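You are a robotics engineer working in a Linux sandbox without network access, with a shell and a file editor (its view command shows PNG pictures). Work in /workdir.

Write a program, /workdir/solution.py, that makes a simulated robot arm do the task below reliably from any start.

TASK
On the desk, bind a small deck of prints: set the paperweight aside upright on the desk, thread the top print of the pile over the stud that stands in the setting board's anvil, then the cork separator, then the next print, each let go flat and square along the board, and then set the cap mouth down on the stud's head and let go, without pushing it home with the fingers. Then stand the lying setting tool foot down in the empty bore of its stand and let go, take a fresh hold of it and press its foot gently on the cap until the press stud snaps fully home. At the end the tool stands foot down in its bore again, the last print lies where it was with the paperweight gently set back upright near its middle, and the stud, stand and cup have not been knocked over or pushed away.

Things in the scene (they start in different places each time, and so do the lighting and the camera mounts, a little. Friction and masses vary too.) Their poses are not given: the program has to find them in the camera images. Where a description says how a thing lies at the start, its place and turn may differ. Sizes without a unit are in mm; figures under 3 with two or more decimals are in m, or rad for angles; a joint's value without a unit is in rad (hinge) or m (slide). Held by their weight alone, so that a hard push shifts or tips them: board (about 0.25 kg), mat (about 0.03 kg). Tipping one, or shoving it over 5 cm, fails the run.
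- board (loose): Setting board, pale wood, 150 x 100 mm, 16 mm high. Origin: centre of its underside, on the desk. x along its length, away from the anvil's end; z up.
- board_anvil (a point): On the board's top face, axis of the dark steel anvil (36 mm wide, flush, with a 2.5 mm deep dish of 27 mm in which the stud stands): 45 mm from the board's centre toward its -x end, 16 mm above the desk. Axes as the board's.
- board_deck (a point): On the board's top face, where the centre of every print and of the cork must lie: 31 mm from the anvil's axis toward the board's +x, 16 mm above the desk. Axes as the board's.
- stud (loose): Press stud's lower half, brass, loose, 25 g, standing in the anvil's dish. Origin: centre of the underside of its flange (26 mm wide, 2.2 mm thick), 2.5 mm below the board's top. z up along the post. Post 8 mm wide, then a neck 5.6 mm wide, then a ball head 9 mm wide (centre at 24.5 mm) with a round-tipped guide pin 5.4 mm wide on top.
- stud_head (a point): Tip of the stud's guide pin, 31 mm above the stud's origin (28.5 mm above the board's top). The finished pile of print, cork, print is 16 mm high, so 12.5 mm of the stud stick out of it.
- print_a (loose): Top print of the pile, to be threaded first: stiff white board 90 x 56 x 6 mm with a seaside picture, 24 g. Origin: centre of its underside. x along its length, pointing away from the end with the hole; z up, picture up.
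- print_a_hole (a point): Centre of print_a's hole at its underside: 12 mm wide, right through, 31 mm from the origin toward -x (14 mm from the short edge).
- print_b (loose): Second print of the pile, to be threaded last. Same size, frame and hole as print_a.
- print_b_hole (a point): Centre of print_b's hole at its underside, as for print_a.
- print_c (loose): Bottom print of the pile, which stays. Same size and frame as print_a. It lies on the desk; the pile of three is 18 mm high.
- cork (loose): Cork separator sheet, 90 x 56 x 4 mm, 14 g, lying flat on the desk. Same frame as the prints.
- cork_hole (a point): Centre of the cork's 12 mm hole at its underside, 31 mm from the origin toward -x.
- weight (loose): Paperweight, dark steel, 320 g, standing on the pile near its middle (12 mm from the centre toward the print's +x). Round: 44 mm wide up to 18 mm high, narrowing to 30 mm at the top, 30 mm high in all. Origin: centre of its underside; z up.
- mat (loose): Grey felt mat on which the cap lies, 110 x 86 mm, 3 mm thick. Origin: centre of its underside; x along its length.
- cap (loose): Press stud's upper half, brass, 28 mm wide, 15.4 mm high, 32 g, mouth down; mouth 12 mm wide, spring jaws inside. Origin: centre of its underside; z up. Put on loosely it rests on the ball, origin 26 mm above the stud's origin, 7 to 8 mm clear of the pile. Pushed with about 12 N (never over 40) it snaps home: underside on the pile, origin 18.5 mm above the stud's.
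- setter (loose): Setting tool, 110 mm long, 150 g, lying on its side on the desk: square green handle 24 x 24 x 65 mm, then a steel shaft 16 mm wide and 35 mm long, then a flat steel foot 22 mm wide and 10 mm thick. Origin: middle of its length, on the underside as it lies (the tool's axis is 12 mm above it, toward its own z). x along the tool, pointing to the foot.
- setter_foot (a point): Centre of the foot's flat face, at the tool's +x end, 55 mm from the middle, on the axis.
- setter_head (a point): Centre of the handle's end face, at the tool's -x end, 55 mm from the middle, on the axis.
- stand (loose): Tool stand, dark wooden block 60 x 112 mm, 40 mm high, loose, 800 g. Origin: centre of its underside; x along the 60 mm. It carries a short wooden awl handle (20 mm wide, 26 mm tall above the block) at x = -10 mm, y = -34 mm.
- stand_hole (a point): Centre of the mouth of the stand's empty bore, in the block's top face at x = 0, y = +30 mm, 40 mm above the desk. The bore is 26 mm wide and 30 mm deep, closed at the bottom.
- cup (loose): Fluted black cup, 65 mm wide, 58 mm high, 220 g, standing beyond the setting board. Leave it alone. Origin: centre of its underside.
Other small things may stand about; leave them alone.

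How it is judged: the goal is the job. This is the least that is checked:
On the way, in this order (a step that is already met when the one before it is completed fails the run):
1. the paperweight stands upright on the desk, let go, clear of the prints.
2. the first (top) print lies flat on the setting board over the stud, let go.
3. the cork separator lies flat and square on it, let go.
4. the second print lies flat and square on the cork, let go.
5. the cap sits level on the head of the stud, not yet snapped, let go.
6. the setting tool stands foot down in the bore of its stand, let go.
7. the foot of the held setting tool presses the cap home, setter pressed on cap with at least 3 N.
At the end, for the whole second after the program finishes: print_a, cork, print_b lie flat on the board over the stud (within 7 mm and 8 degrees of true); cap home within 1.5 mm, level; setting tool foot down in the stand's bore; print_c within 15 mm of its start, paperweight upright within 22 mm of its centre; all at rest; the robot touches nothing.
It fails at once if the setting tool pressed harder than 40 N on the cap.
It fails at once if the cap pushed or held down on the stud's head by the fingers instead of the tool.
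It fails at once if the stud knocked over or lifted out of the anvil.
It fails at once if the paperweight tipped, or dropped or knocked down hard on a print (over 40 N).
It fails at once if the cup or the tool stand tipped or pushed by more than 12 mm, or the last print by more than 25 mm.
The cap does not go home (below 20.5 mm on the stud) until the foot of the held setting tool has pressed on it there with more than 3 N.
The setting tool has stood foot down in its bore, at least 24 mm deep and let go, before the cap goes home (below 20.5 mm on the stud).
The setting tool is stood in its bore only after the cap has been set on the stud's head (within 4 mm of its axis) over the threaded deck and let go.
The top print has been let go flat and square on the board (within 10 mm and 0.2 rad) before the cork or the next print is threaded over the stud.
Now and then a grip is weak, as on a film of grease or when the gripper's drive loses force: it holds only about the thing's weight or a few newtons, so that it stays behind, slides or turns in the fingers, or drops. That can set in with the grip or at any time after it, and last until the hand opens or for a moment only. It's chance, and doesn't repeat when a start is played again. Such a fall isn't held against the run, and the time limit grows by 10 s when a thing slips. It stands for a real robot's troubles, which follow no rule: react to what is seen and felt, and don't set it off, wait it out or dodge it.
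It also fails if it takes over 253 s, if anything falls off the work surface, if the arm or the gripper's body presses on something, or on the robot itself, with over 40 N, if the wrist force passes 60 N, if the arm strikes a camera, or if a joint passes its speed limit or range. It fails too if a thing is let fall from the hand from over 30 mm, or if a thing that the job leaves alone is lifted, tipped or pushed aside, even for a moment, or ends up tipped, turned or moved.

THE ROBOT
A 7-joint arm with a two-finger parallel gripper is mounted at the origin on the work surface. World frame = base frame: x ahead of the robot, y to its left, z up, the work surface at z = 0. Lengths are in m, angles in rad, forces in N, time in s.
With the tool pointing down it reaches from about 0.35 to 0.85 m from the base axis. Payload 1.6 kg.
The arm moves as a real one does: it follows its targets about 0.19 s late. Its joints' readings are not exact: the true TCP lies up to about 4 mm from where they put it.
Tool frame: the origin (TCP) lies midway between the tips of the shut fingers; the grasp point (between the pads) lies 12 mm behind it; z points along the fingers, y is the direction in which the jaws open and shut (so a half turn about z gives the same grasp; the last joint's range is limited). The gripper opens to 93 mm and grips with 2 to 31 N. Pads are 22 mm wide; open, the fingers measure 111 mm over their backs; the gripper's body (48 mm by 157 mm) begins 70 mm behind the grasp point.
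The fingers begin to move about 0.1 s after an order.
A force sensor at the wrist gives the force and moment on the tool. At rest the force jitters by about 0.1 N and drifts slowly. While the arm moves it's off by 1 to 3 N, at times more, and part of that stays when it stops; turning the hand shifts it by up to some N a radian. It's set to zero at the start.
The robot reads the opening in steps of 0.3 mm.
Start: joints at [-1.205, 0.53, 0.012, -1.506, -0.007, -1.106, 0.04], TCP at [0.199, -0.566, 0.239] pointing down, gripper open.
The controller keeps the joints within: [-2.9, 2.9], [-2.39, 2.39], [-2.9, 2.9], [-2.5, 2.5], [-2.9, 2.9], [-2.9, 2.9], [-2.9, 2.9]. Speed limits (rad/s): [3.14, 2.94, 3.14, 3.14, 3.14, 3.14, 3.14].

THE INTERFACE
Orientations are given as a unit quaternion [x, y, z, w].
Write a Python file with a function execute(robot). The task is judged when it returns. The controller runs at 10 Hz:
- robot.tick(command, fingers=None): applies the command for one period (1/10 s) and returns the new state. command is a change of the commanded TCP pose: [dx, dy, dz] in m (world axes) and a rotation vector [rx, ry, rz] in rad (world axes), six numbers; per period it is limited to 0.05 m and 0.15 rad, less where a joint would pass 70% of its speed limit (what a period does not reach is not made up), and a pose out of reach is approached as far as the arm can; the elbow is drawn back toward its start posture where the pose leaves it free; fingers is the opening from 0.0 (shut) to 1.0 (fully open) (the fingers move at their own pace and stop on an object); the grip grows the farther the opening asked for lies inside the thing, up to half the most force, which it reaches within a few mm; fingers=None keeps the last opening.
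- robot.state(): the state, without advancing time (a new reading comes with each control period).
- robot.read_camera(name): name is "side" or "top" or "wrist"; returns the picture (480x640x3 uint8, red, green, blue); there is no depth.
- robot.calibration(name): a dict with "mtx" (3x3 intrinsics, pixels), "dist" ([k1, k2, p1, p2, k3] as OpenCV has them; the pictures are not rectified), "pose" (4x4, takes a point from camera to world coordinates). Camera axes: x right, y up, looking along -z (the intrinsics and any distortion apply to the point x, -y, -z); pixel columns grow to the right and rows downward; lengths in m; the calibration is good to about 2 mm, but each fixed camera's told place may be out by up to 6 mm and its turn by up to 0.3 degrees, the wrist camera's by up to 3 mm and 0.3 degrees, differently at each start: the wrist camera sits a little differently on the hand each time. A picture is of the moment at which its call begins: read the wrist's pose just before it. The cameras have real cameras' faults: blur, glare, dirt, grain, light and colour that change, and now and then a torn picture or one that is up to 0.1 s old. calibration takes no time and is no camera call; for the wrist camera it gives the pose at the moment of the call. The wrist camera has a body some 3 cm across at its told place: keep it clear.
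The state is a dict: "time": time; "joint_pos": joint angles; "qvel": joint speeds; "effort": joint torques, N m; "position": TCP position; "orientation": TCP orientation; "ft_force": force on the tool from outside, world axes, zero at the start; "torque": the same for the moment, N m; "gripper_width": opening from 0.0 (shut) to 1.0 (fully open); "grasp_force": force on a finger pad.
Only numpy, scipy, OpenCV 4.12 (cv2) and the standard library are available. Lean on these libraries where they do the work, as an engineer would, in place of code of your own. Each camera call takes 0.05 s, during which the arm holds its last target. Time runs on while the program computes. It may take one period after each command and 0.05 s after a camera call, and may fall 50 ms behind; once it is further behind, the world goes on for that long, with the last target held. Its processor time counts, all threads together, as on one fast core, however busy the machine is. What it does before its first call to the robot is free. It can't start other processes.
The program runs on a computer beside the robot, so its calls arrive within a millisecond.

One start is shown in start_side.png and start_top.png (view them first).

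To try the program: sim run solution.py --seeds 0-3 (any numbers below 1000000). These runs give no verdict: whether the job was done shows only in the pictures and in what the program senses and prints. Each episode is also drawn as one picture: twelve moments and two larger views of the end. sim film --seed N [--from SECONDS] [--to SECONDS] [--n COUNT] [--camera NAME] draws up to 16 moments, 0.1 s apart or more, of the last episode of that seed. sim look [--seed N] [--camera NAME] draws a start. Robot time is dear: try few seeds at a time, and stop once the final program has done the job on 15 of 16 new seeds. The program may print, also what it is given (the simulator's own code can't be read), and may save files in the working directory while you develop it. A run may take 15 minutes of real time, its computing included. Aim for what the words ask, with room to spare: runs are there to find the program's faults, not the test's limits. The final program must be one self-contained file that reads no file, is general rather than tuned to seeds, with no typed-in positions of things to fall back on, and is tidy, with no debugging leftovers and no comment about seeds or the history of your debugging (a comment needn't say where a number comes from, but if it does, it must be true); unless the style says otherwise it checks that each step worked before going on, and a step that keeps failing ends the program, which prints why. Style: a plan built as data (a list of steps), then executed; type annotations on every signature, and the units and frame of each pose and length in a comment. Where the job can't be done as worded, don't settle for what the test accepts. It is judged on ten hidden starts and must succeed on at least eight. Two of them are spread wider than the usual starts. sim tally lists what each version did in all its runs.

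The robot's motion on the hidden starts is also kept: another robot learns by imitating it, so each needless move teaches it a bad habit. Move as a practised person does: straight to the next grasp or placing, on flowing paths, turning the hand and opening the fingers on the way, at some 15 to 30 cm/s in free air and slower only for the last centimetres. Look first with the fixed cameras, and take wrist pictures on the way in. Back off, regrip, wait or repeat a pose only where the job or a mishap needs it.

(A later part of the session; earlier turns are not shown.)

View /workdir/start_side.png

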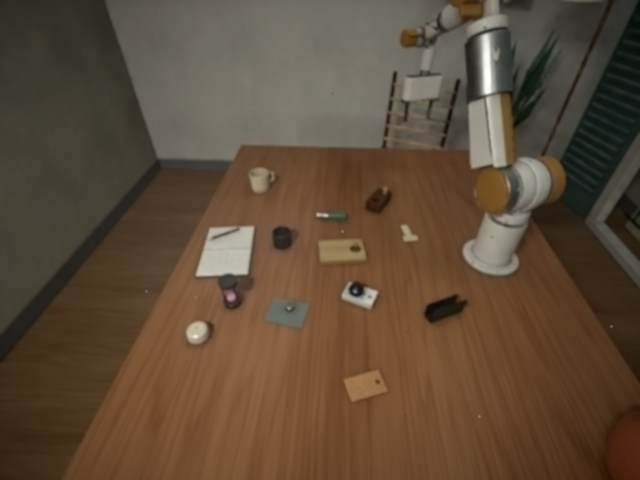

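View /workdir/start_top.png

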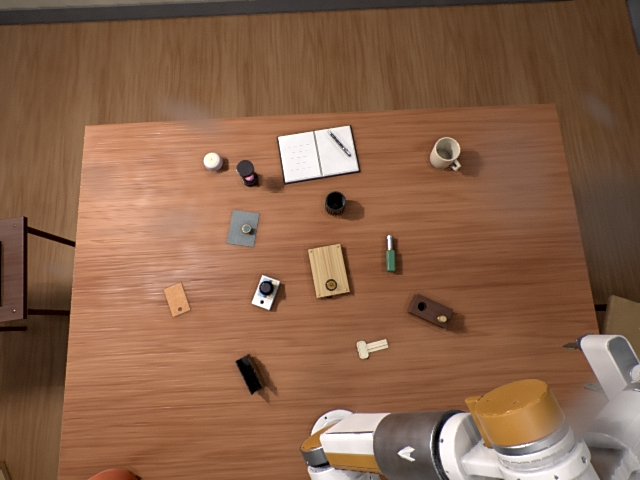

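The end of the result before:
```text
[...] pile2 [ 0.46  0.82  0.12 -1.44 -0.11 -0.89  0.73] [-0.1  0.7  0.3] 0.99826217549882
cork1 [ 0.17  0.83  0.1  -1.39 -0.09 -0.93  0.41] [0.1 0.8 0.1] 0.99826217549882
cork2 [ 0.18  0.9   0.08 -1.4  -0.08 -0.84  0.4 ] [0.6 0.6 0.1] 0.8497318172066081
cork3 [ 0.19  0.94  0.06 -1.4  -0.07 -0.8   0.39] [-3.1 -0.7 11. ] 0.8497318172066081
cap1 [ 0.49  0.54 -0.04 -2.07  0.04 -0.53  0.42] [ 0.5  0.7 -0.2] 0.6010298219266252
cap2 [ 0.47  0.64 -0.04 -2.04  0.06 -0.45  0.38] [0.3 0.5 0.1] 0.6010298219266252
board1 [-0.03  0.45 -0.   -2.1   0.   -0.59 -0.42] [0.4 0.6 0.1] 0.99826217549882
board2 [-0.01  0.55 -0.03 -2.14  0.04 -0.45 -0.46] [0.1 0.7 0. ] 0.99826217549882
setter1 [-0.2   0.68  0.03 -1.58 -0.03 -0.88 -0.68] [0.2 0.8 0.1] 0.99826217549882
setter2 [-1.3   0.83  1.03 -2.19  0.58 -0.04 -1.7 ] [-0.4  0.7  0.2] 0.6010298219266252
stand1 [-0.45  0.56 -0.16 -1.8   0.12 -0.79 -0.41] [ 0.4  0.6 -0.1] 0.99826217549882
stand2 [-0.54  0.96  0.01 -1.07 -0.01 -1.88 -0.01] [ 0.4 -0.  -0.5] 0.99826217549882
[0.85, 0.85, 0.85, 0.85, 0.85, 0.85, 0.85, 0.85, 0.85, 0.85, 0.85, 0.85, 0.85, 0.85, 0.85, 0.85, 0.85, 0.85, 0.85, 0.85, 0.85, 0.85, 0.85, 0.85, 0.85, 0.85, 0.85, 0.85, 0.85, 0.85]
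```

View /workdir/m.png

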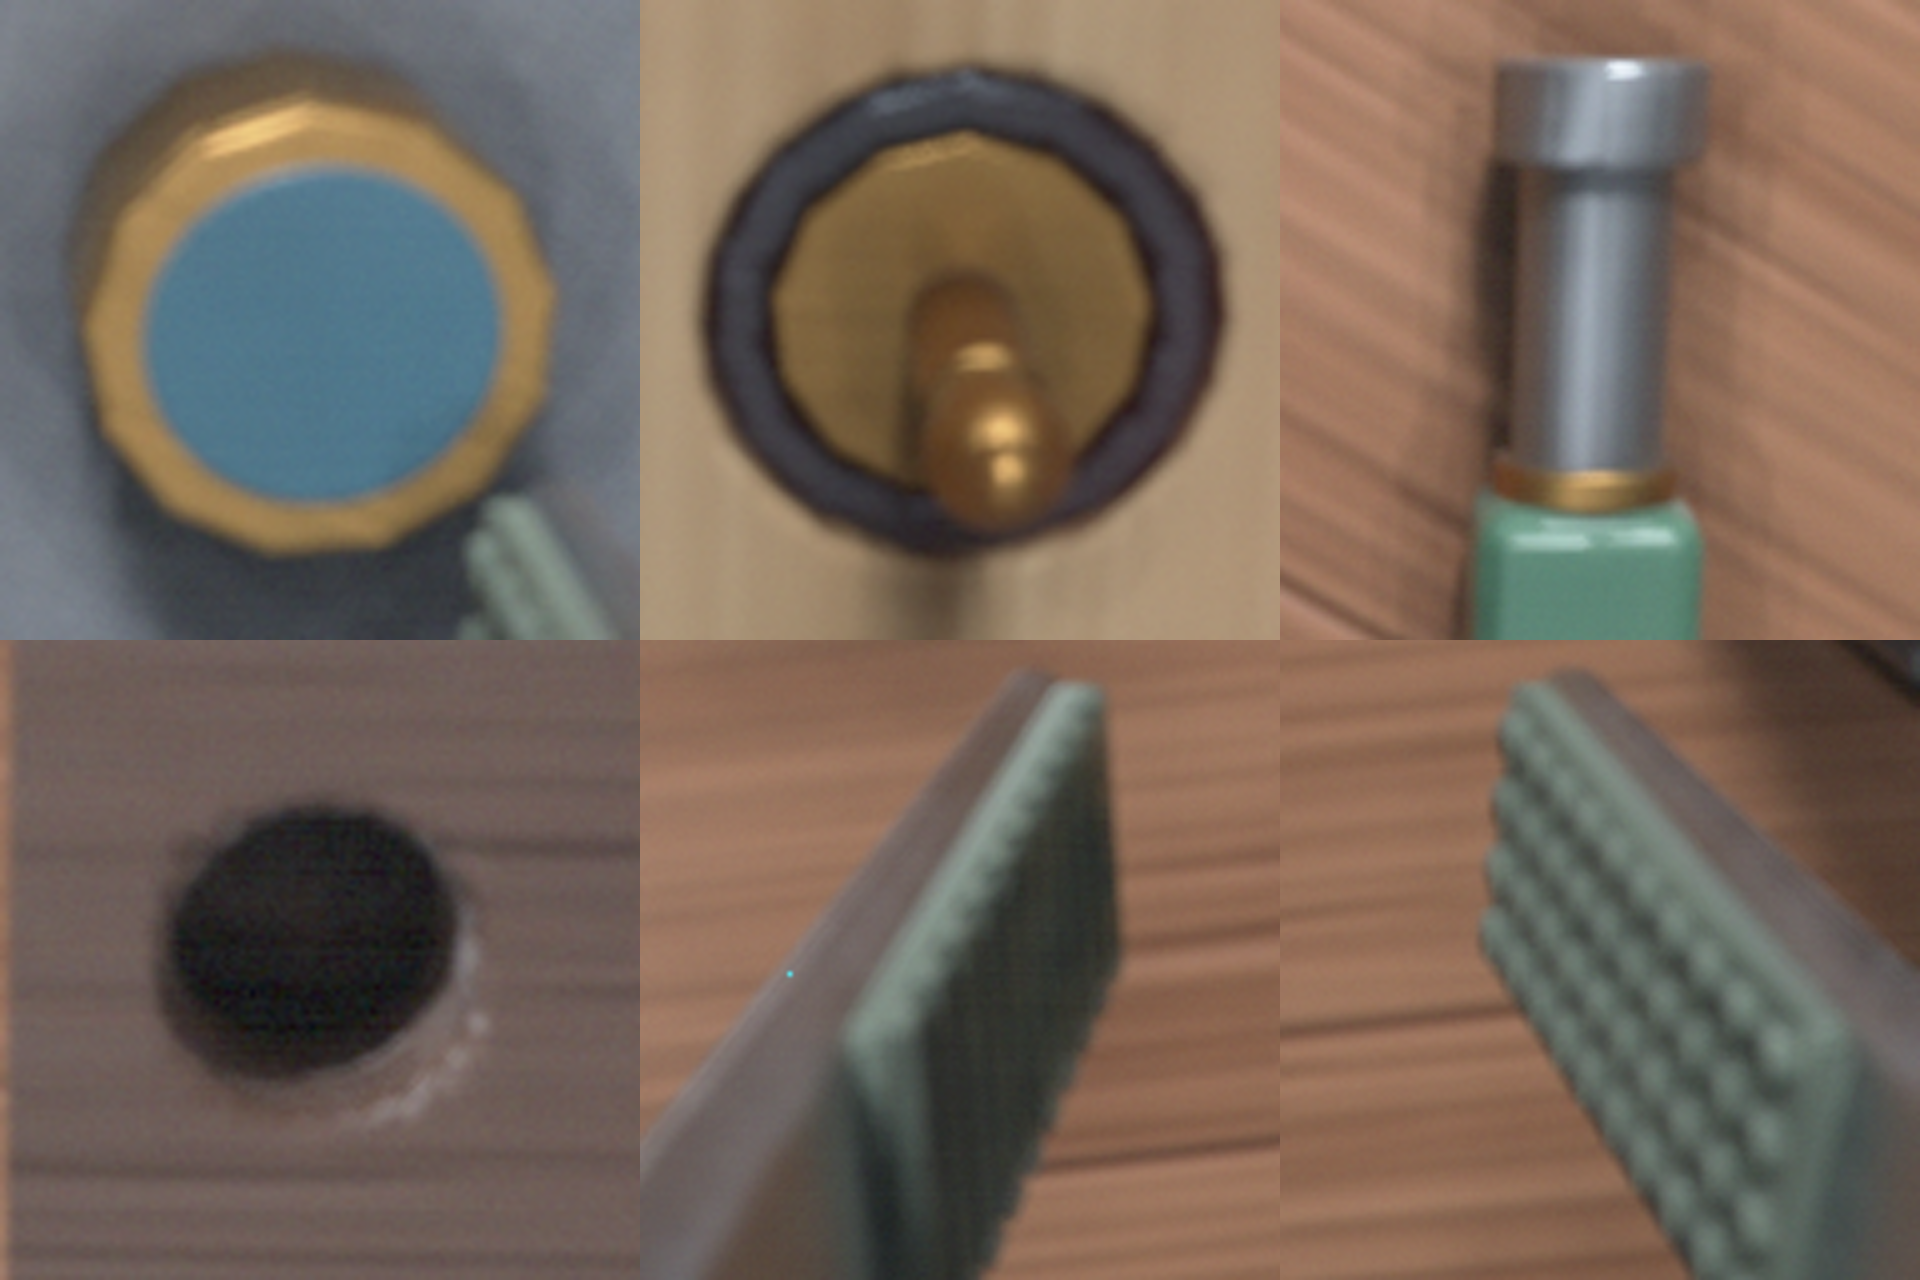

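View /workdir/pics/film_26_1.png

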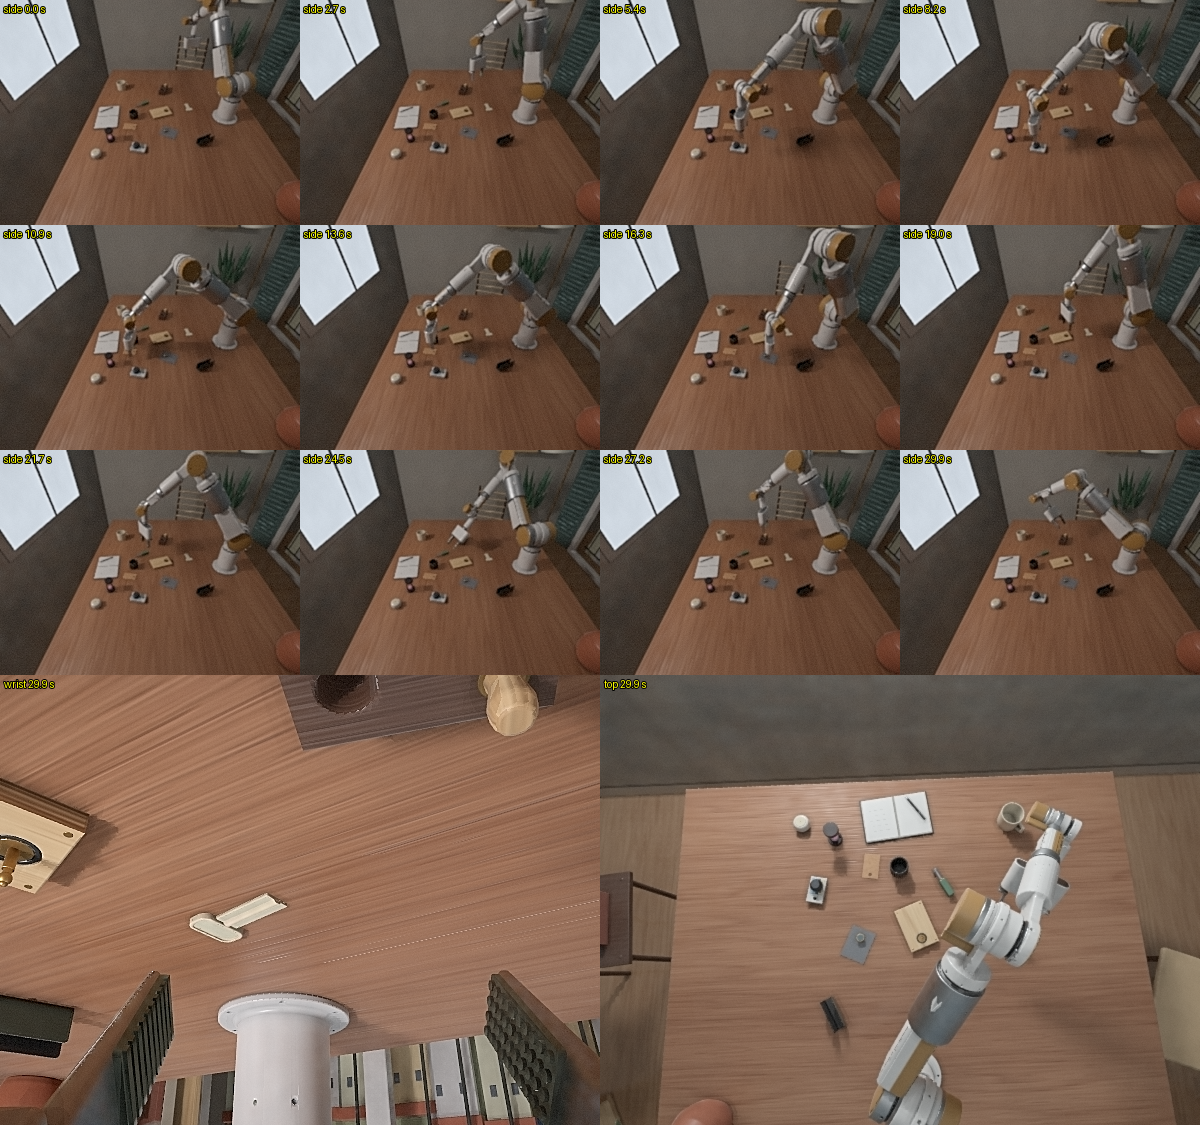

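```bash
cd /workdir; mkdir -p src; cat > src/a_geom.py <<'E'
"""Bind a deck of prints with a press stud.

The fixed cameras give every thing's rough place; the wrist camera then fits the thing's known
outline on the way in, and the wrist force finds the last millimetres of height.

Units: m, rad, N, s, and px where said. A pose is a 4x4 matrix that takes points from a thing's
own frame to the world (base) frame, unless its comment names another frame.
"""
from __future__ import annotations

from dataclasses import dataclass, field
from typing import Any, Callable, Sequence

import cv2
import numpy as np
from scipy import fft, ndimage, optimize, signal
from scipy.spatial.transform import Rotation

Array = np.ndarray


class Mishap(Exception):
    """A step did not work; it may be tried again."""


# ---------------------------------------------------------------------------- geometry

def pose(x: float = 0.0, y: float = 0.0, z: float = 0.0,
         yaw: float = 0.0, pitch: float = 0.0, roll: float = 0.0) -> Array:
    """Pose from a shift (m) and turns about z, the new y and the new x (rad)."""
    matrix = np.eye(4)
    matrix[:3, :3] = Rotation.from_euler("ZYX", [yaw, pitch, roll]).as_matrix()
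    matrix[:3, 3] = x, y, z
    return matrix


def nudge(twist: Array) -> Array:
    """Pose from a shift (m) and a rotation vector (rad)."""
    matrix = np.eye(4)
    matrix[:3, :3] = cv2.Rodrigues(np.array(twist[3:6], float))[0]
    matrix[:3, 3] = twist[:3]
    return matrix


def carry(frame: Array, points: Array) -> Array:
    """Points (m) taken from `frame` to the frame in which `frame` is given."""
    return points @ frame[:3, :3].T + frame[:3, 3]


def raised(frame: Array, rise: float) -> Array:
    """The pose moved up by `rise` (m, world z)."""
    return pose(z=rise) @ frame


def at_height(frame: Array, z: float) -> Array:
    """The pose moved to the height `z` (m, world)."""
    return raised(frame, z - frame[2, 3])


def heading(frame: Array) -> float:
    """Direction of the frame's x axis on the desk (rad, world)."""
    return float(np.arctan2(frame[1, 0], frame[0, 0]))


def apart(first: Array, second: Array) -> float:
    """Level distance between two poses (m)."""
    return float(np.linalg.norm(first[:2, 3] - second[:2, 3]))


def wrap(angle: float) -> float:
    """The angle brought into -pi..pi (rad)."""
    return (angle + np.pi) % (2 * np.pi) - np.pi


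def box(xs: Sequence[float], ys: Sequence[float], zs: Sequence[float]) -> Array:
    """Corners of a box, or of a rectangle if one range has a single value (m)."""
    return np.array([(x, y, z) for x in xs for y in ys for z in zs], float)


def rings(*sections: tuple[float, float], x: float = 0.0, y: float = 0.0) -> Array:
    """Points on level circles, each given as (diameter, z), about the upright through x, y (m)."""
    turn = np.linspace(0, 2 * np.pi, 36, endpoint=False)
    return np.vstack([np.c_[x + width / 2 * np.cos(turn), y + width / 2 * np.sin(turn), np.full(36, z)]
                      for width, z in sections])


def rounded_box(xs: Sequence[float], ys: Sequence[float], zs: Sequence[float], radius: float) -> Array:
    """Points on a box with rounded edges (m)."""
    rays = box((-1, 0, 1), (-1, 0, 1), (-1, 0, 1))
    rays = rays[rays.any(axis=1)]
    core = box(*[(low + radius, high - radius) for low, high in (xs, ys, zs)])
    return (core[:, None] + radius * rays / np.linalg.norm(rays, axis=1, keepdims=True)).reshape(-1, 3)


# ---------------------------------------------------------------------------- the things

@dataclass(frozen=True)
class Shape:
    """What a camera sees of a thing, as convex point sets in the thing's own frame (m)."""
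    solids: tuple[Array, ...] = ()  # parts that show as silhouettes and hide one another
    marks: tuple[Array, ...] = ()   # flat figures on its faces


SHEET_X, SHEET_Y = (-0.045, 0.045), (-0.028, 0.028)  # m, sheet frame
PRINT_THICK, CORK_THICK = 0.006, 0.004  # m
HOLE_X = -0.031       # m, sheet frame
BOARD_TOP = 0.016     # m, board frame
ANVIL_X = -0.045      # m, board frame
STUD_TIP = 0.0445     # m, board frame
CAP_LOOSE = 0.0395    # m, board frame: the cap's underside as it rests on the ball
CAP_HOME = 0.032      # m, board frame: the same, snapped home
CAP_HIGH = 0.0154     # m
MAT_THICK = 0.003     # m
BORE = pose(y=0.030, z=0.040)  # mouth of the bore, stand frame
BORE_DEEP = 0.030     # m
# The middle of the setter's foot, setter frame; its z runs up the tool toward the handle.
FOOT = pose(x=0.055, z=0.012, pitch=-np.pi / 2)


def sheet(thick: float) -> Shape:
    """A print or the cork, `thick` (m) high."""
    return Shape((box(SHEET_X, SHEET_Y, (0, thick)),), (rings((0.012, thick), x=HOLE_X),))


PRINT, CORK = sheet(PRINT_THICK), sheet(CORK_THICK)
BOARD = Shape(marks=(box((-0.075, 0.075), (-0.05, 0.05), (BOARD_TOP,)),
                     rings((0.036, BOARD_TOP), x=ANVIL_X)))
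WEIGHT = Shape((rings((0.044, 0), (0.044, 0.018), (0.030, 0.030)),))
MAT = Shape((box((-0.055, 0.055), (-0.043, 0.043), (0, MAT_THICK)),))
CAP = Shape(marks=(rings((0.0275, 0.015)), rings((0.021, CAP_HIGH))))
SETTER = Shape((rounded_box((-0.055, 0.010), (-0.012, 0.012), (0, 0.024), 0.003),
                carry(FOOT, rings((0.016, 0.010), (0.016, 0.045))),
                carry(FOOT, rings((0.022, 0), (0.022, 0.010)))))
STAND = Shape((box((-0.03, 0.03), (-0.056, 0.056), (0, 0.04)),), (carry(BORE, rings((0.026, 0))),))
AWL = rings((0.020, 0.040), (0.020, 0.066), x=-0.010, y=-0.034)  # m, stand frame

FULL_OPENING = 0.093  # m


def pads(opening: float) -> Shape:
    """The fingers' green pads at an opening (m), tool frame."""
    return Shape(tuple(box((-0.011, 0.011), (side * opening / 2, side * (opening / 2 + 0.003)), (-0.034, 0))
                       for side in (-1, 1)))


def fingers(opening: float) -> list[Array]:
    """Hulls round the two fingers at an opening (m), tool frame."""
    return [np.vstack([box((-0.012, 0.012), (side * opening / 2, side * (opening / 2 + back)), (z,))
                       for z, back in ((0.001, 0.006), (-0.07, 0.012))]) for side in (-1, 1)]


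E
cat > src/b_fit.py <<'E'
# ---------------------------------------------------------------------------- fitting outlines

@dataclass
class View:
    """A picture freed of lens distortion."""
    image: Array   # rows x columns x channels, float32
    matrix: Array  # 3x3 intrinsics, px
    camera: Array  # pose of the camera (x right, y up, looking along -z)
    hidden: list[Array] = field(default_factory=list)  # convex point sets in front of the scene, m, world

    @property
    def projection(self) -> Array:
        """3x4 matrix from world points (m) to pixels."""
        return self.matrix @ np.diag([1.0, -1.0, -1.0]) @ np.linalg.inv(self.camera)[:3]


@dataclass(frozen=True)
class Doubt:
    """How far a guessed pose may be off, in the thing's own frame."""
    spread: tuple[float, ...]  # standard deviations along x, y, z (m) and about them (rad)
    reach: float = 0.0         # m, searched along x and y before fitting
    turn: float = 0.0          # rad, searched about z before fitting


@dataclass(frozen=True)
class Fit:
    """A pose found in a picture."""
    pose: Array
    support: float  # share of the visible outline that lies on edges


def pixels(projection: Array, points: Array) -> Array:
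    """Where points (m) fall in the picture (px)."""
    rays = points @ projection[:, :3].T + projection[:, 3]
    return rays[..., :2] / rays[..., 2:]


def opponent(image: Array) -> Array:
    """Red, green and blue as lightness and two amplified colour differences."""
    return cv2.transform(image, np.float32([[0.33, 0.34, 0.33], [1.2, -1.2, 0], [0.5, 0.5, -1.0]]))


def edge_field(image: Array, floor: float | None = None) -> Array:
    """Edge directions as the cosine and sine of twice their angle, fading below the energy `floor`."""
    across, down = (np.atleast_3d(cv2.Sobel(image, cv2.CV_32F, *order, scale=1 / 8)) for order in ((1, 0), (0, 1)))
    xx, yy, xy = (np.einsum("ijk,ijk->ij", a, b) for a, b in ((across, across), (down, down), (across, down)))
    if floor is None:
        floor = 3 * float(np.median((xx + yy)[::4, ::4])) + 1e-6
    return np.dstack([xx - yy, 2 * xy]) / (xx + yy + floor)[..., None]


def outline(view: View, shape: Shape, frame: Array) -> tuple[Array, Array]:
    """Visible points of the shape's outline (m, its own frame) and their outward normals in the picture."""
    projection = view.projection @ frame
    parts = shape.solids + shape.marks
    flat = [pixels(projection, part).astype(np.float32) for part in parts]
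    masks = np.zeros((1 + len(shape.solids), *view.image.shape[:2]), np.uint8)
    covers = [(0, pixels(view.projection, cover).astype(np.float32)) for cover in view.hidden]
    for layer, cover in covers + list(enumerate(flat[:len(shape.solids)], 1)):
        hull = np.int32(cv2.convexHull(cover).clip(-5000, 5000))
        cv2.fillConvexPoly(masks[layer], hull, 1)
        cv2.polylines(masks[layer], [hull], True, 1, 7)
    cv2.rectangle(masks[0], (0, 0), (masks.shape[2] - 1, masks.shape[1] - 1), 1, 12)
    points, normals = [], []
    for index, (part, corners) in enumerate(zip(parts, flat)):
        order = cv2.convexHull(corners, returnPoints=False).ravel()
        order = np.r_[order, order[0]]
        sides = np.diff(corners[order], axis=0)
        run = np.r_[0, np.cumsum(np.linalg.norm(sides, axis=1))]
        stations = np.arange(2.0, run[-1], max(3.0, run[-1] / 160))
        spots = np.column_stack([np.interp(stations, run, axis) for axis in part[order].T])
        along = sides[np.searchsorted(run, stations) - 1]
        column, row = np.int32(pixels(projection, spots).clip(0, np.array(masks.shape[:0:-1]) - 1)).T
        layers = [0] + [1 + other for other in range(len(shape.solids)) if other != index < len(shape.solids)]
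        clear = ~masks[:, row, column][layers].any(axis=0)
        points.append(spots[clear])
        normals.append((along[:, ::-1] * [1, -1] / np.linalg.norm(along, axis=1, keepdims=True))[clear])
    return np.vstack(points), np.vstack(normals)


def search(view: View, shape: Shape, guess: Array, doubt: Doubt) -> Array:
    """The pose on a grid of shifts and turns about the guess whose outline lies best on edges."""
    edges = cv2.GaussianBlur(edge_field(cv2.pyrDown(view.image)), (0, 0), 1.0)
    for cover in view.hidden:
        hull = cv2.convexHull(pixels(view.projection, cover).astype(np.float32) / 2)
        cv2.fillConvexPoly(edges, np.int32(hull.clip(-5000, 5000)), 0)
    steps = np.linspace(-doubt.reach, doubt.reach, 2 * round(doubt.reach / 0.0012) + 1)
    shifts = box(steps, steps, (0,))
    best, found = -np.inf, guess
    for turn in np.linspace(-doubt.turn, doubt.turn, 2 * round(doubt.turn / 0.035) + 1):
        frame = guess @ pose(yaw=turn)
        points, normals = outline(View(view.image, view.matrix, view.camera), shape, frame)
        if not len(points):
            continue
        every = slice(None, None, 1 + len(points) // 80)
        (nx, ny), projection = normals[every].T, view.projection @ frame
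        rays = np.float32(points[every] @ projection[:, :3].T + projection[:, 3])
        rays = rays.T[:, None] + np.float32(projection[:, :3] @ shifts.T)[..., None]
        seen = cv2.remap(edges, *(rays[:2] / (2 * rays[2])), cv2.INTER_LINEAR)
        scores = seen.reshape(len(shifts), -1) @ np.float32(np.c_[nx * nx - ny * ny, 2 * nx * ny].ravel() / len(nx))
        if scores.max() > best:
            best, found = scores.max(), frame @ pose(*shifts[scores.argmax()])
    return found


def nearest_edges(image: Array, spots: Array, normals: Array, span: int) -> tuple[Array, Array]:
    """Offset (px) and strength of the best edge within `span` (px) along each spot's normal."""
    offsets = np.arange(-span - 1, span + 1.01, 0.5)
    lines = spots[:, None] + normals[:, None] * offsets[:, None]
    along = (normals[:, ::-1] * [1, -1])[:, None]
    profile = sum(np.atleast_3d(cv2.remap(image, np.float32(lines + side * along), None, cv2.INTER_LINEAR))
                  for side in (-2, 0, 2)) / 3
    slope = np.linalg.norm(ndimage.gaussian_filter1d(profile, 1.6, axis=1, order=1, mode="nearest"), axis=2)
    peaks = (slope[:, 1:-1] > slope[:, :-2]) & (slope[:, 1:-1] >= slope[:, 2:])
    merit = peaks * slope[:, 1:-1] * np.exp(-0.5 * (offsets[1:-1] / span) ** 2)
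    index, rows = merit.argmax(axis=1) + 1, np.arange(len(spots))
    before, peak, after = (slope[rows, index + k] for k in (-1, 0, 1))
    fraction = np.clip(0.5 * (after - before) / (2 * peak - before - after + 1e-6), -1, 1)
    return offsets[index] + 0.5 * fraction, 2 * peak * peaks.any(axis=1)


def fit(view: View, shape: Shape, guess: Array, doubt: Doubt, spans: Sequence[int] = (6, 4, 3)) -> Fit:
    """Fit the shape's outline to the picture's edges, looking within each of `spans` (px) in turn."""
    start = search(view, shape, guess, doubt) if doubt.reach else guess
    projection = view.projection @ start
    scale = np.r_[doubt.spread, 0.5]  # the last is the swelling of the whole outline by blur and glare, px
    unknowns, support = np.zeros(7), 0.0
    for span in spans:
        frame = nudge(unknowns * scale)
        points, normals = outline(view, shape, start @ frame)
        if len(points) < 20:
            return Fit(guess, 0.0)
        spots = pixels(projection @ frame, points)
        offset, strength = nearest_edges(view.image, spots, normals, span)
        targets = np.sum(spots * normals, axis=1) + offset
        trust = np.minimum(strength / (np.median(strength) + 1e-6), 1)

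        def gaps(trial: Array) -> Array:
            moved = pixels(projection @ nudge(trial * scale), points)
            return np.sum(moved * normals, axis=1) + trial[6] * scale[6] - targets

        def costs(trial: Array) -> Array:
            gap = gaps(trial) * 5 / span
            return np.r_[trust * np.sign(gap) * np.sqrt(np.log1p(gap ** 2)), trial]

        unknowns = optimize.least_squares(costs, unknowns, method="lm", x_scale="jac", ftol=1e-4).x
        support = float(np.mean((np.abs(gaps(unknowns)) < 1.2) & (strength > 2.0)))
    return Fit(start @ nudge(unknowns * scale), support)


E
cat > t1.py <<'E'
exec(open('src/a_geom.py').read()+open('src/b_fit.py').read())
import pickle,time,dv
np.set_printoptions(precision=2,suppress=True,linewidth=200)
def mk(im,cal,conv=opponent):
    return View(conv(cv2.undistort(im,cal['mtx'],cal['dist']).astype('f4')),cal['mtx'],np.array(cal['pose']))
def hand(s):
    T=np.eye(4);T[:3,:3]=Rotation.from_quat(s['orientation']).as_matrix();T[:3,3]=s['position'];return T
def draw(im,v,shape,T,col=(255,0,0),k=1):
    p,n=outline(v,shape,T)
    for u in pixels(v.projection@T,p): cv2.circle(im,tuple(np.int32((u+.5)*k)),1,col,-1)
if __name__=='__main__':
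  log,pics=pickle.load(open('data/q_1.pkl','rb'));P={p[0]:p for p in pics}
  D=Doubt((.02,.02,.004,.002,.002,.2),.016,.14);r=np.radians;out=[]
  for n,items in dict(pile1=[(PRINT,pose(.61,.32,.012,r(-7))),(WEIGHT,pose(.62,.32,.018))],pile2=[(PRINT,pose(.61,.32,.012,r(-7))),(WEIGHT,pose(.62,.32,.018))],cork1=[(CORK,pose(.69,.13,0,r(-7)))],cork2=[(CORK,pose(.69,.13,0,r(-7)))],
    cap1=[(MAT,pose(.42,.18,0,r(-22))),(CAP,pose(.44,.17,0.003))],cap2=[(MAT,pose(.42,.18,0,r(-22))),(CAP,pose(.44,.17,0.003))],board1=[(BOARD,pose(.47,-.02,0,r(22)))],board2=[(BOARD,pose(.47,-.02,0,r(22)))],
    setter1=[(SETTER,pose(.62,-.12,0,r(30)))],setter2=[(SETTER,pose(.62,-.12,0,r(30)))],stand1=[(STAND,pose(.45,-.33,0,r(-15)))],stand2=[(STAND,pose(.45,-.33,0,r(-15)))]).items():
    _,s,c,im=P[n];v=mk(im,c);v.hidden=[carry(hand(s),f) for f in fingers(s['gripper_width']*.093)];im=cv2.undistort(im,c['mtx'],c['dist'])
    for sh,g in items:
        t=time.time();f=fit(v,sh,g,D);t=time.time()-t
        print(n,f.pose[:3,3]*1e3,'%.1f sup %.2f t %.3f'%(np.degrees(heading(f.pose)),f.support,t));draw(im,v,sh,f.pose)
    draw(im,View(v.image,v.matrix,v.camera),pads(s['gripper_width']*.093),hand(s),(0,0,255))
    out.append(im)
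  dv.grid(out,3,'m.png')
E
python3 t1.py
```

View /workdir/m.png

```text
pile1 [614.37 306.39  16.56] -11.4 sup 1.00 t 0.043
pile1 [624.73 303.62  16.07] -0.7 sup 0.99 t 0.036
pile2 [614.51 306.51  16.52] -11.4 sup 0.97 t 0.041
pile2 [624.76 303.59  16.33] -1.1 sup 0.94 t 0.041
cork1 [692.9  118.21   3.25] -5.5 sup 0.96 t 0.043
cork2 [692.94 118.25   3.09] -5.5 sup 0.97 t 0.042
cap1 [420.89 168.25   1.8 ] -24.5 sup 1.00 t 0.037
cap1 [442.38 159.01   5.77] -1.6 sup 1.00 t 0.036
cap2 [420.94 168.2    1.88] -24.5 sup 1.00 t 0.037
cap2 [442.26 158.84   4.94] -5.2 sup 0.97 t 0.035
board1 [472.9  -31.69   4.06] 20.5 sup 1.00 t 0.040
board2 [473.1  -31.62   3.92] 20.5 sup 1.00 t 0.040
setter1 [ 621.7  -133.16    5.1 ] 29.1 sup 0.82 t 0.037
setter2 [ 622.42 -133.02   -2.42] 29.4 sup 0.84 t 0.030
stand1 [ 446.88 -337.4     2.63] -16.0 sup 0.92 t 0.031
stand2 [ 447.77 -337.39    4.37] -16.5 sup 0.75 t 0.024
```

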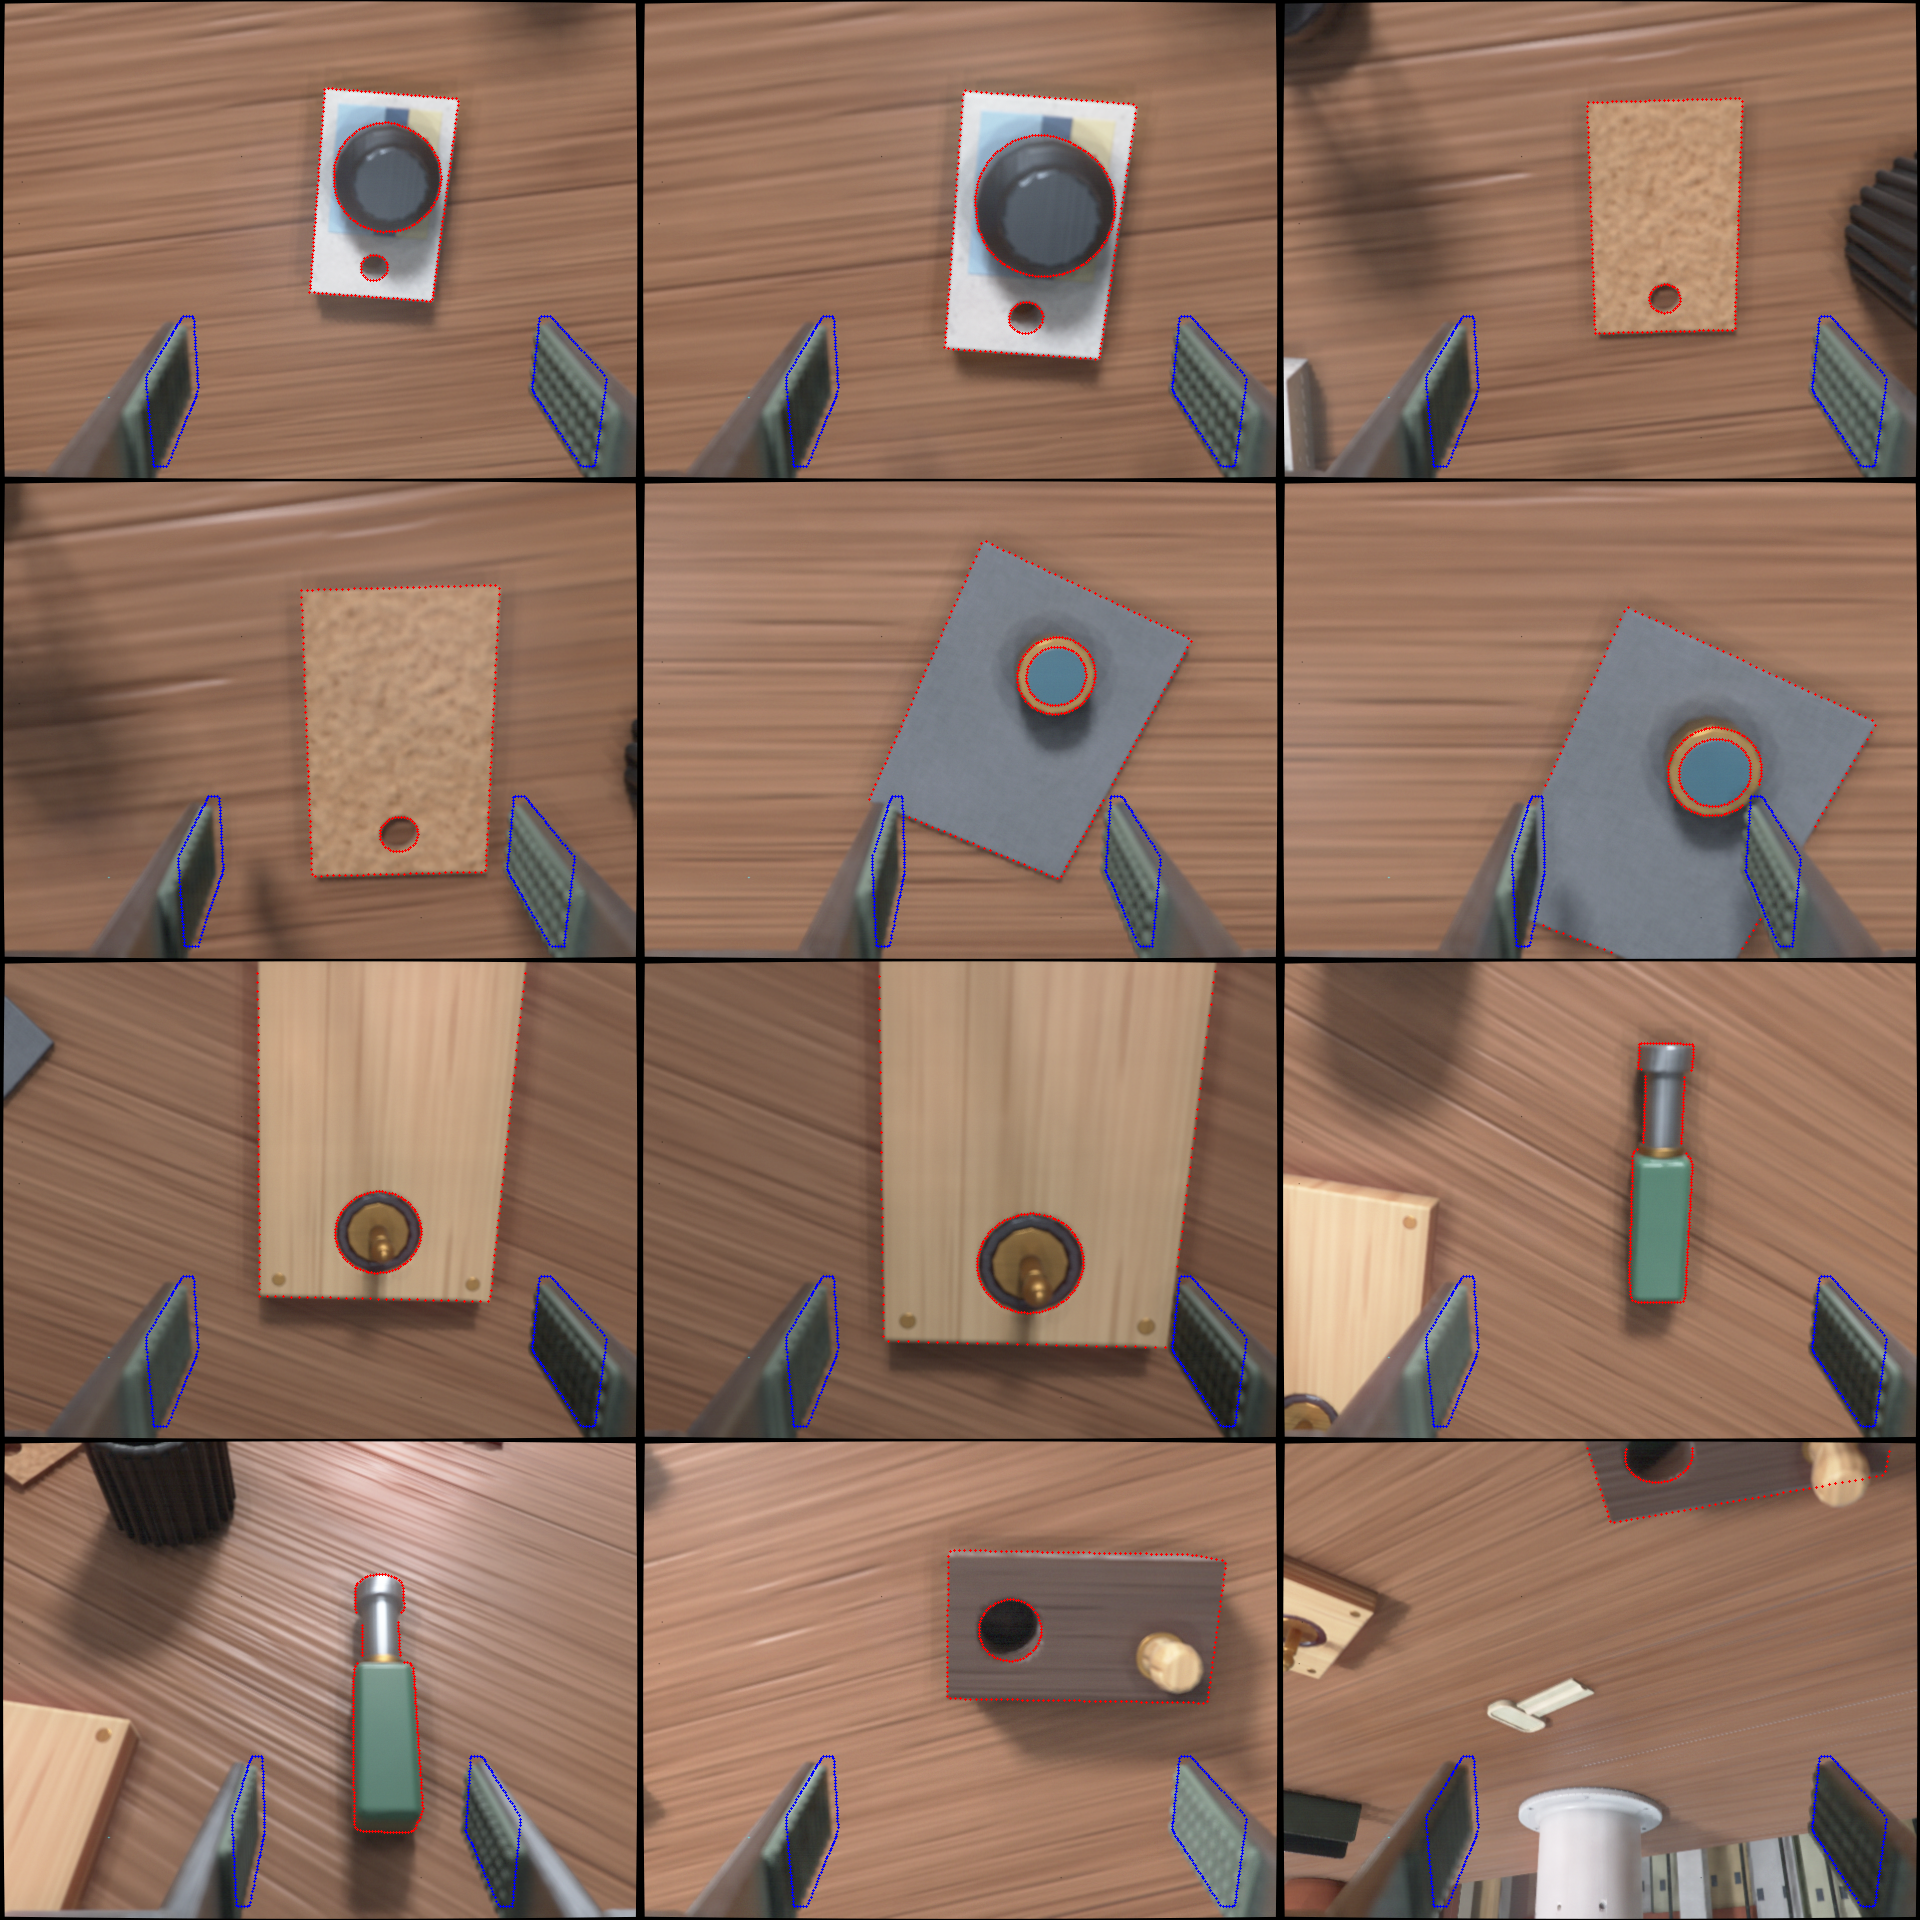

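```bash
cd /workdir; cat > t2.py <<'E'
exec(open('t1.py').read().split("if __name__")[0])
def greenness(im):
    im=cv2.GaussianBlur(im,(0,0),1.0)
    g=(im[...,1]-im[...,0])
    return (g*4)[...,None]
def green2(im):
    im=cv2.GaussianBlur(im,(0,0),1.0)
    return (1000*(im[...,1]-im[...,0])/(im.sum(2)+30))[...,None]
def padshape(d,op=.093):
    xt,xb,yi,th,z0,z1=d
    return Shape(tuple(np.vstack([box((-xt,xt),(s*(op/2+yi),s*(op/2+yi+th)),(z0,)),box((-xb,xb),(s*(op/2+yi),s*(op/2+yi+th)),(z1,))]) for s in(-1,1)))
D=[dv.load(s) for s in range(24)]
for conv in (greenness,green2):
  V=[]
  for d in D:
    v=mk(d['wrist'][0],d['wrist_cal'],conv); v.camera=np.linalg.inv(hand(d['s']))@v.camera;V.append(v)
  dims=np.array([.0105,.011,0,.003,-.0005,-.045])
  Db=Doubt((.003,.003,.003,.001,.001,.003),.005,0)
  for it in range(6):
    F=[fit(v,padshape(dims),np.eye(4),Db) for v in V]
    m=np.mean([f.pose[:3,3] for f in F],0)
    # dims update: sample linear in dims
    A=[];b=[]
    for v,f in zip(V,F):
        p,n=outline(v,padshape(dims),f.pose);u=pixels(v.projection@f.pose,p);o,st=nearest_edges(v.image,u,n,4)
        t=(p[:,2]-dims[4])/(dims[5]-dims[4]);hx=dims[0]+t*(dims[1]-dims[0]);a=p[:,0]/hx;sg=np.sign(p[:,1]);w=(abs(p[:,1])-.0465-dims[2])/dims[3];Z=0*t
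        dP=[np.c_[a*(1-t),Z,Z],np.c_[a*t,Z,Z],np.c_[Z,sg,Z],np.c_[Z,sg*w,Z],np.c_[Z,Z,1-t],np.c_[Z,Z,t]]
        J=np.array([((pixels(v.projection@f.pose,p+1e-4*q)-u)*n).sum(1)/1e-4 for q in dP]).T
        Jt=np.array([((pixels(v.projection@f.pose,p+1e-4*q)-u)*n).sum(1)/1e-4 for q in np.eye(3)]).T
        W=(1/(1+o**2))**.5;J,Jt,o=J*W[:,None],Jt*W[:,None],o*W
        Q=np.eye(len(o))-Jt@np.linalg.pinv(Jt);A.append(Q@J);b.append(Q@o)
    A.append(np.diag([1,1,1e3,1,1e3,1])*100);b.append(np.zeros(6))
    dims+=np.linalg.lstsq(np.vstack(A),np.concatenate(b),rcond=None)[0]
  T=np.array([f.pose[:3,3] for f in F])*1e3
  print(dims*1e3,m*1e3,T.std(0));print(np.c_[T,np.linalg.norm(T-T.mean(0),axis=1),[f.support for f in F]].T)
out=[]
for d,v,f in list(zip(D,V,F))[:8]:
    im=cv2.resize(np.clip(v.image[...,0]*1.3+128,0,255).astype('u1'),None,fx=1.5,fy=1.5);im=np.dstack([im]*3);draw(im,v,padshape(dims),f.pose,k=1.5);out.append(im[450:])
dv.grid(out,2,'m.png')
E
python3 t2.py
```

View /workdir/m.png

```text
[  9.93   9.5    0.     3.3   -0.5  -45.87] [-0.57  0.35 -1.35] [1.21 1.09 1.26]
[[-1.68 -1.16 -2.4  -0.03  0.34  2.   -0.67 -0.25 -0.93 -0.1  -2.01 -2.61  1.13 -0.11 -1.64  0.35 -1.55  1.83 -1.84 -0.88 -0.13  0.75 -1.18 -0.88]
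 [ 1.18 -1.63  0.96  0.47  0.46  1.18  1.48 -0.35 -0.57  1.7  -1.5   1.42  0.15  1.98  1.18 -2.34 -0.05  0.06  0.87 -1.08  0.58  0.58  0.95  0.8 ]
 [-1.46 -1.05 -0.24 -1.9   1.56  0.33 -2.35 -1.3  -1.32 -1.5   0.78  0.34 -3.07 -2.24 -0.77 -2.56 -2.77 -2.99 -2.72 -0.79 -1.65 -1.61 -0.2  -2.97]
 [ 1.39  2.09  2.23  0.78  3.05  3.18  1.51  0.77  0.99  1.43  3.17  2.86  2.42  1.91  1.47  3.09  1.77  2.92  1.94  1.58  0.58  1.37  1.44  1.71]
 [ 0.85  0.78  0.83  0.87  0.86  0.73  0.73  0.84  0.84  0.81  0.84  0.77  0.74  0.84  0.79  0.73  0.74  0.68  0.89  0.72  0.87  0.86  0.72  0.79]]
[  9.91   9.61   0.     2.93  -0.5  -45.64] [-0.39  0.17 -1.91] [1.2  1.1  1.21]
[[-1.5  -0.78 -2.25  0.2   0.52  2.11 -0.92 -0.1  -0.73  0.09 -1.88 -2.27  1.18  0.07 -1.26  0.68 -1.45  2.06 -1.66 -0.75  0.04  0.88 -0.85 -0.83]
 [ 1.   -1.84  0.78  0.29  0.29  0.96  1.49 -0.52 -0.76  1.5  -1.67  1.12 -0.1   1.72  0.96 -2.57 -0.28 -0.07  0.67 -1.25  0.5   0.34  0.92  0.62]
 [-2.03 -1.95 -0.75 -2.63  0.83 -0.12 -2.6  -1.84 -2.07 -1.95 -0.18 -0.48 -3.13 -2.71 -1.46 -3.44 -2.91 -3.68 -3.21 -1.21 -2.26 -2.39 -0.19 -3.6 ]
 [ 1.39  2.05  2.28  0.93  2.89  3.18  1.57  0.75  1.01  1.42  2.94  2.55  2.01  1.8   1.26  3.32  1.52  3.03  1.88  1.63  0.65  1.37  1.93  1.8 ]
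 [ 0.85  0.81  0.85  0.89  0.84  0.75  0.76  0.86  0.9   0.89  0.83  0.87  0.74  0.91  0.79  0.78  0.76  0.71  0.93  0.81  0.87  0.89  0.76  0.84]]
```

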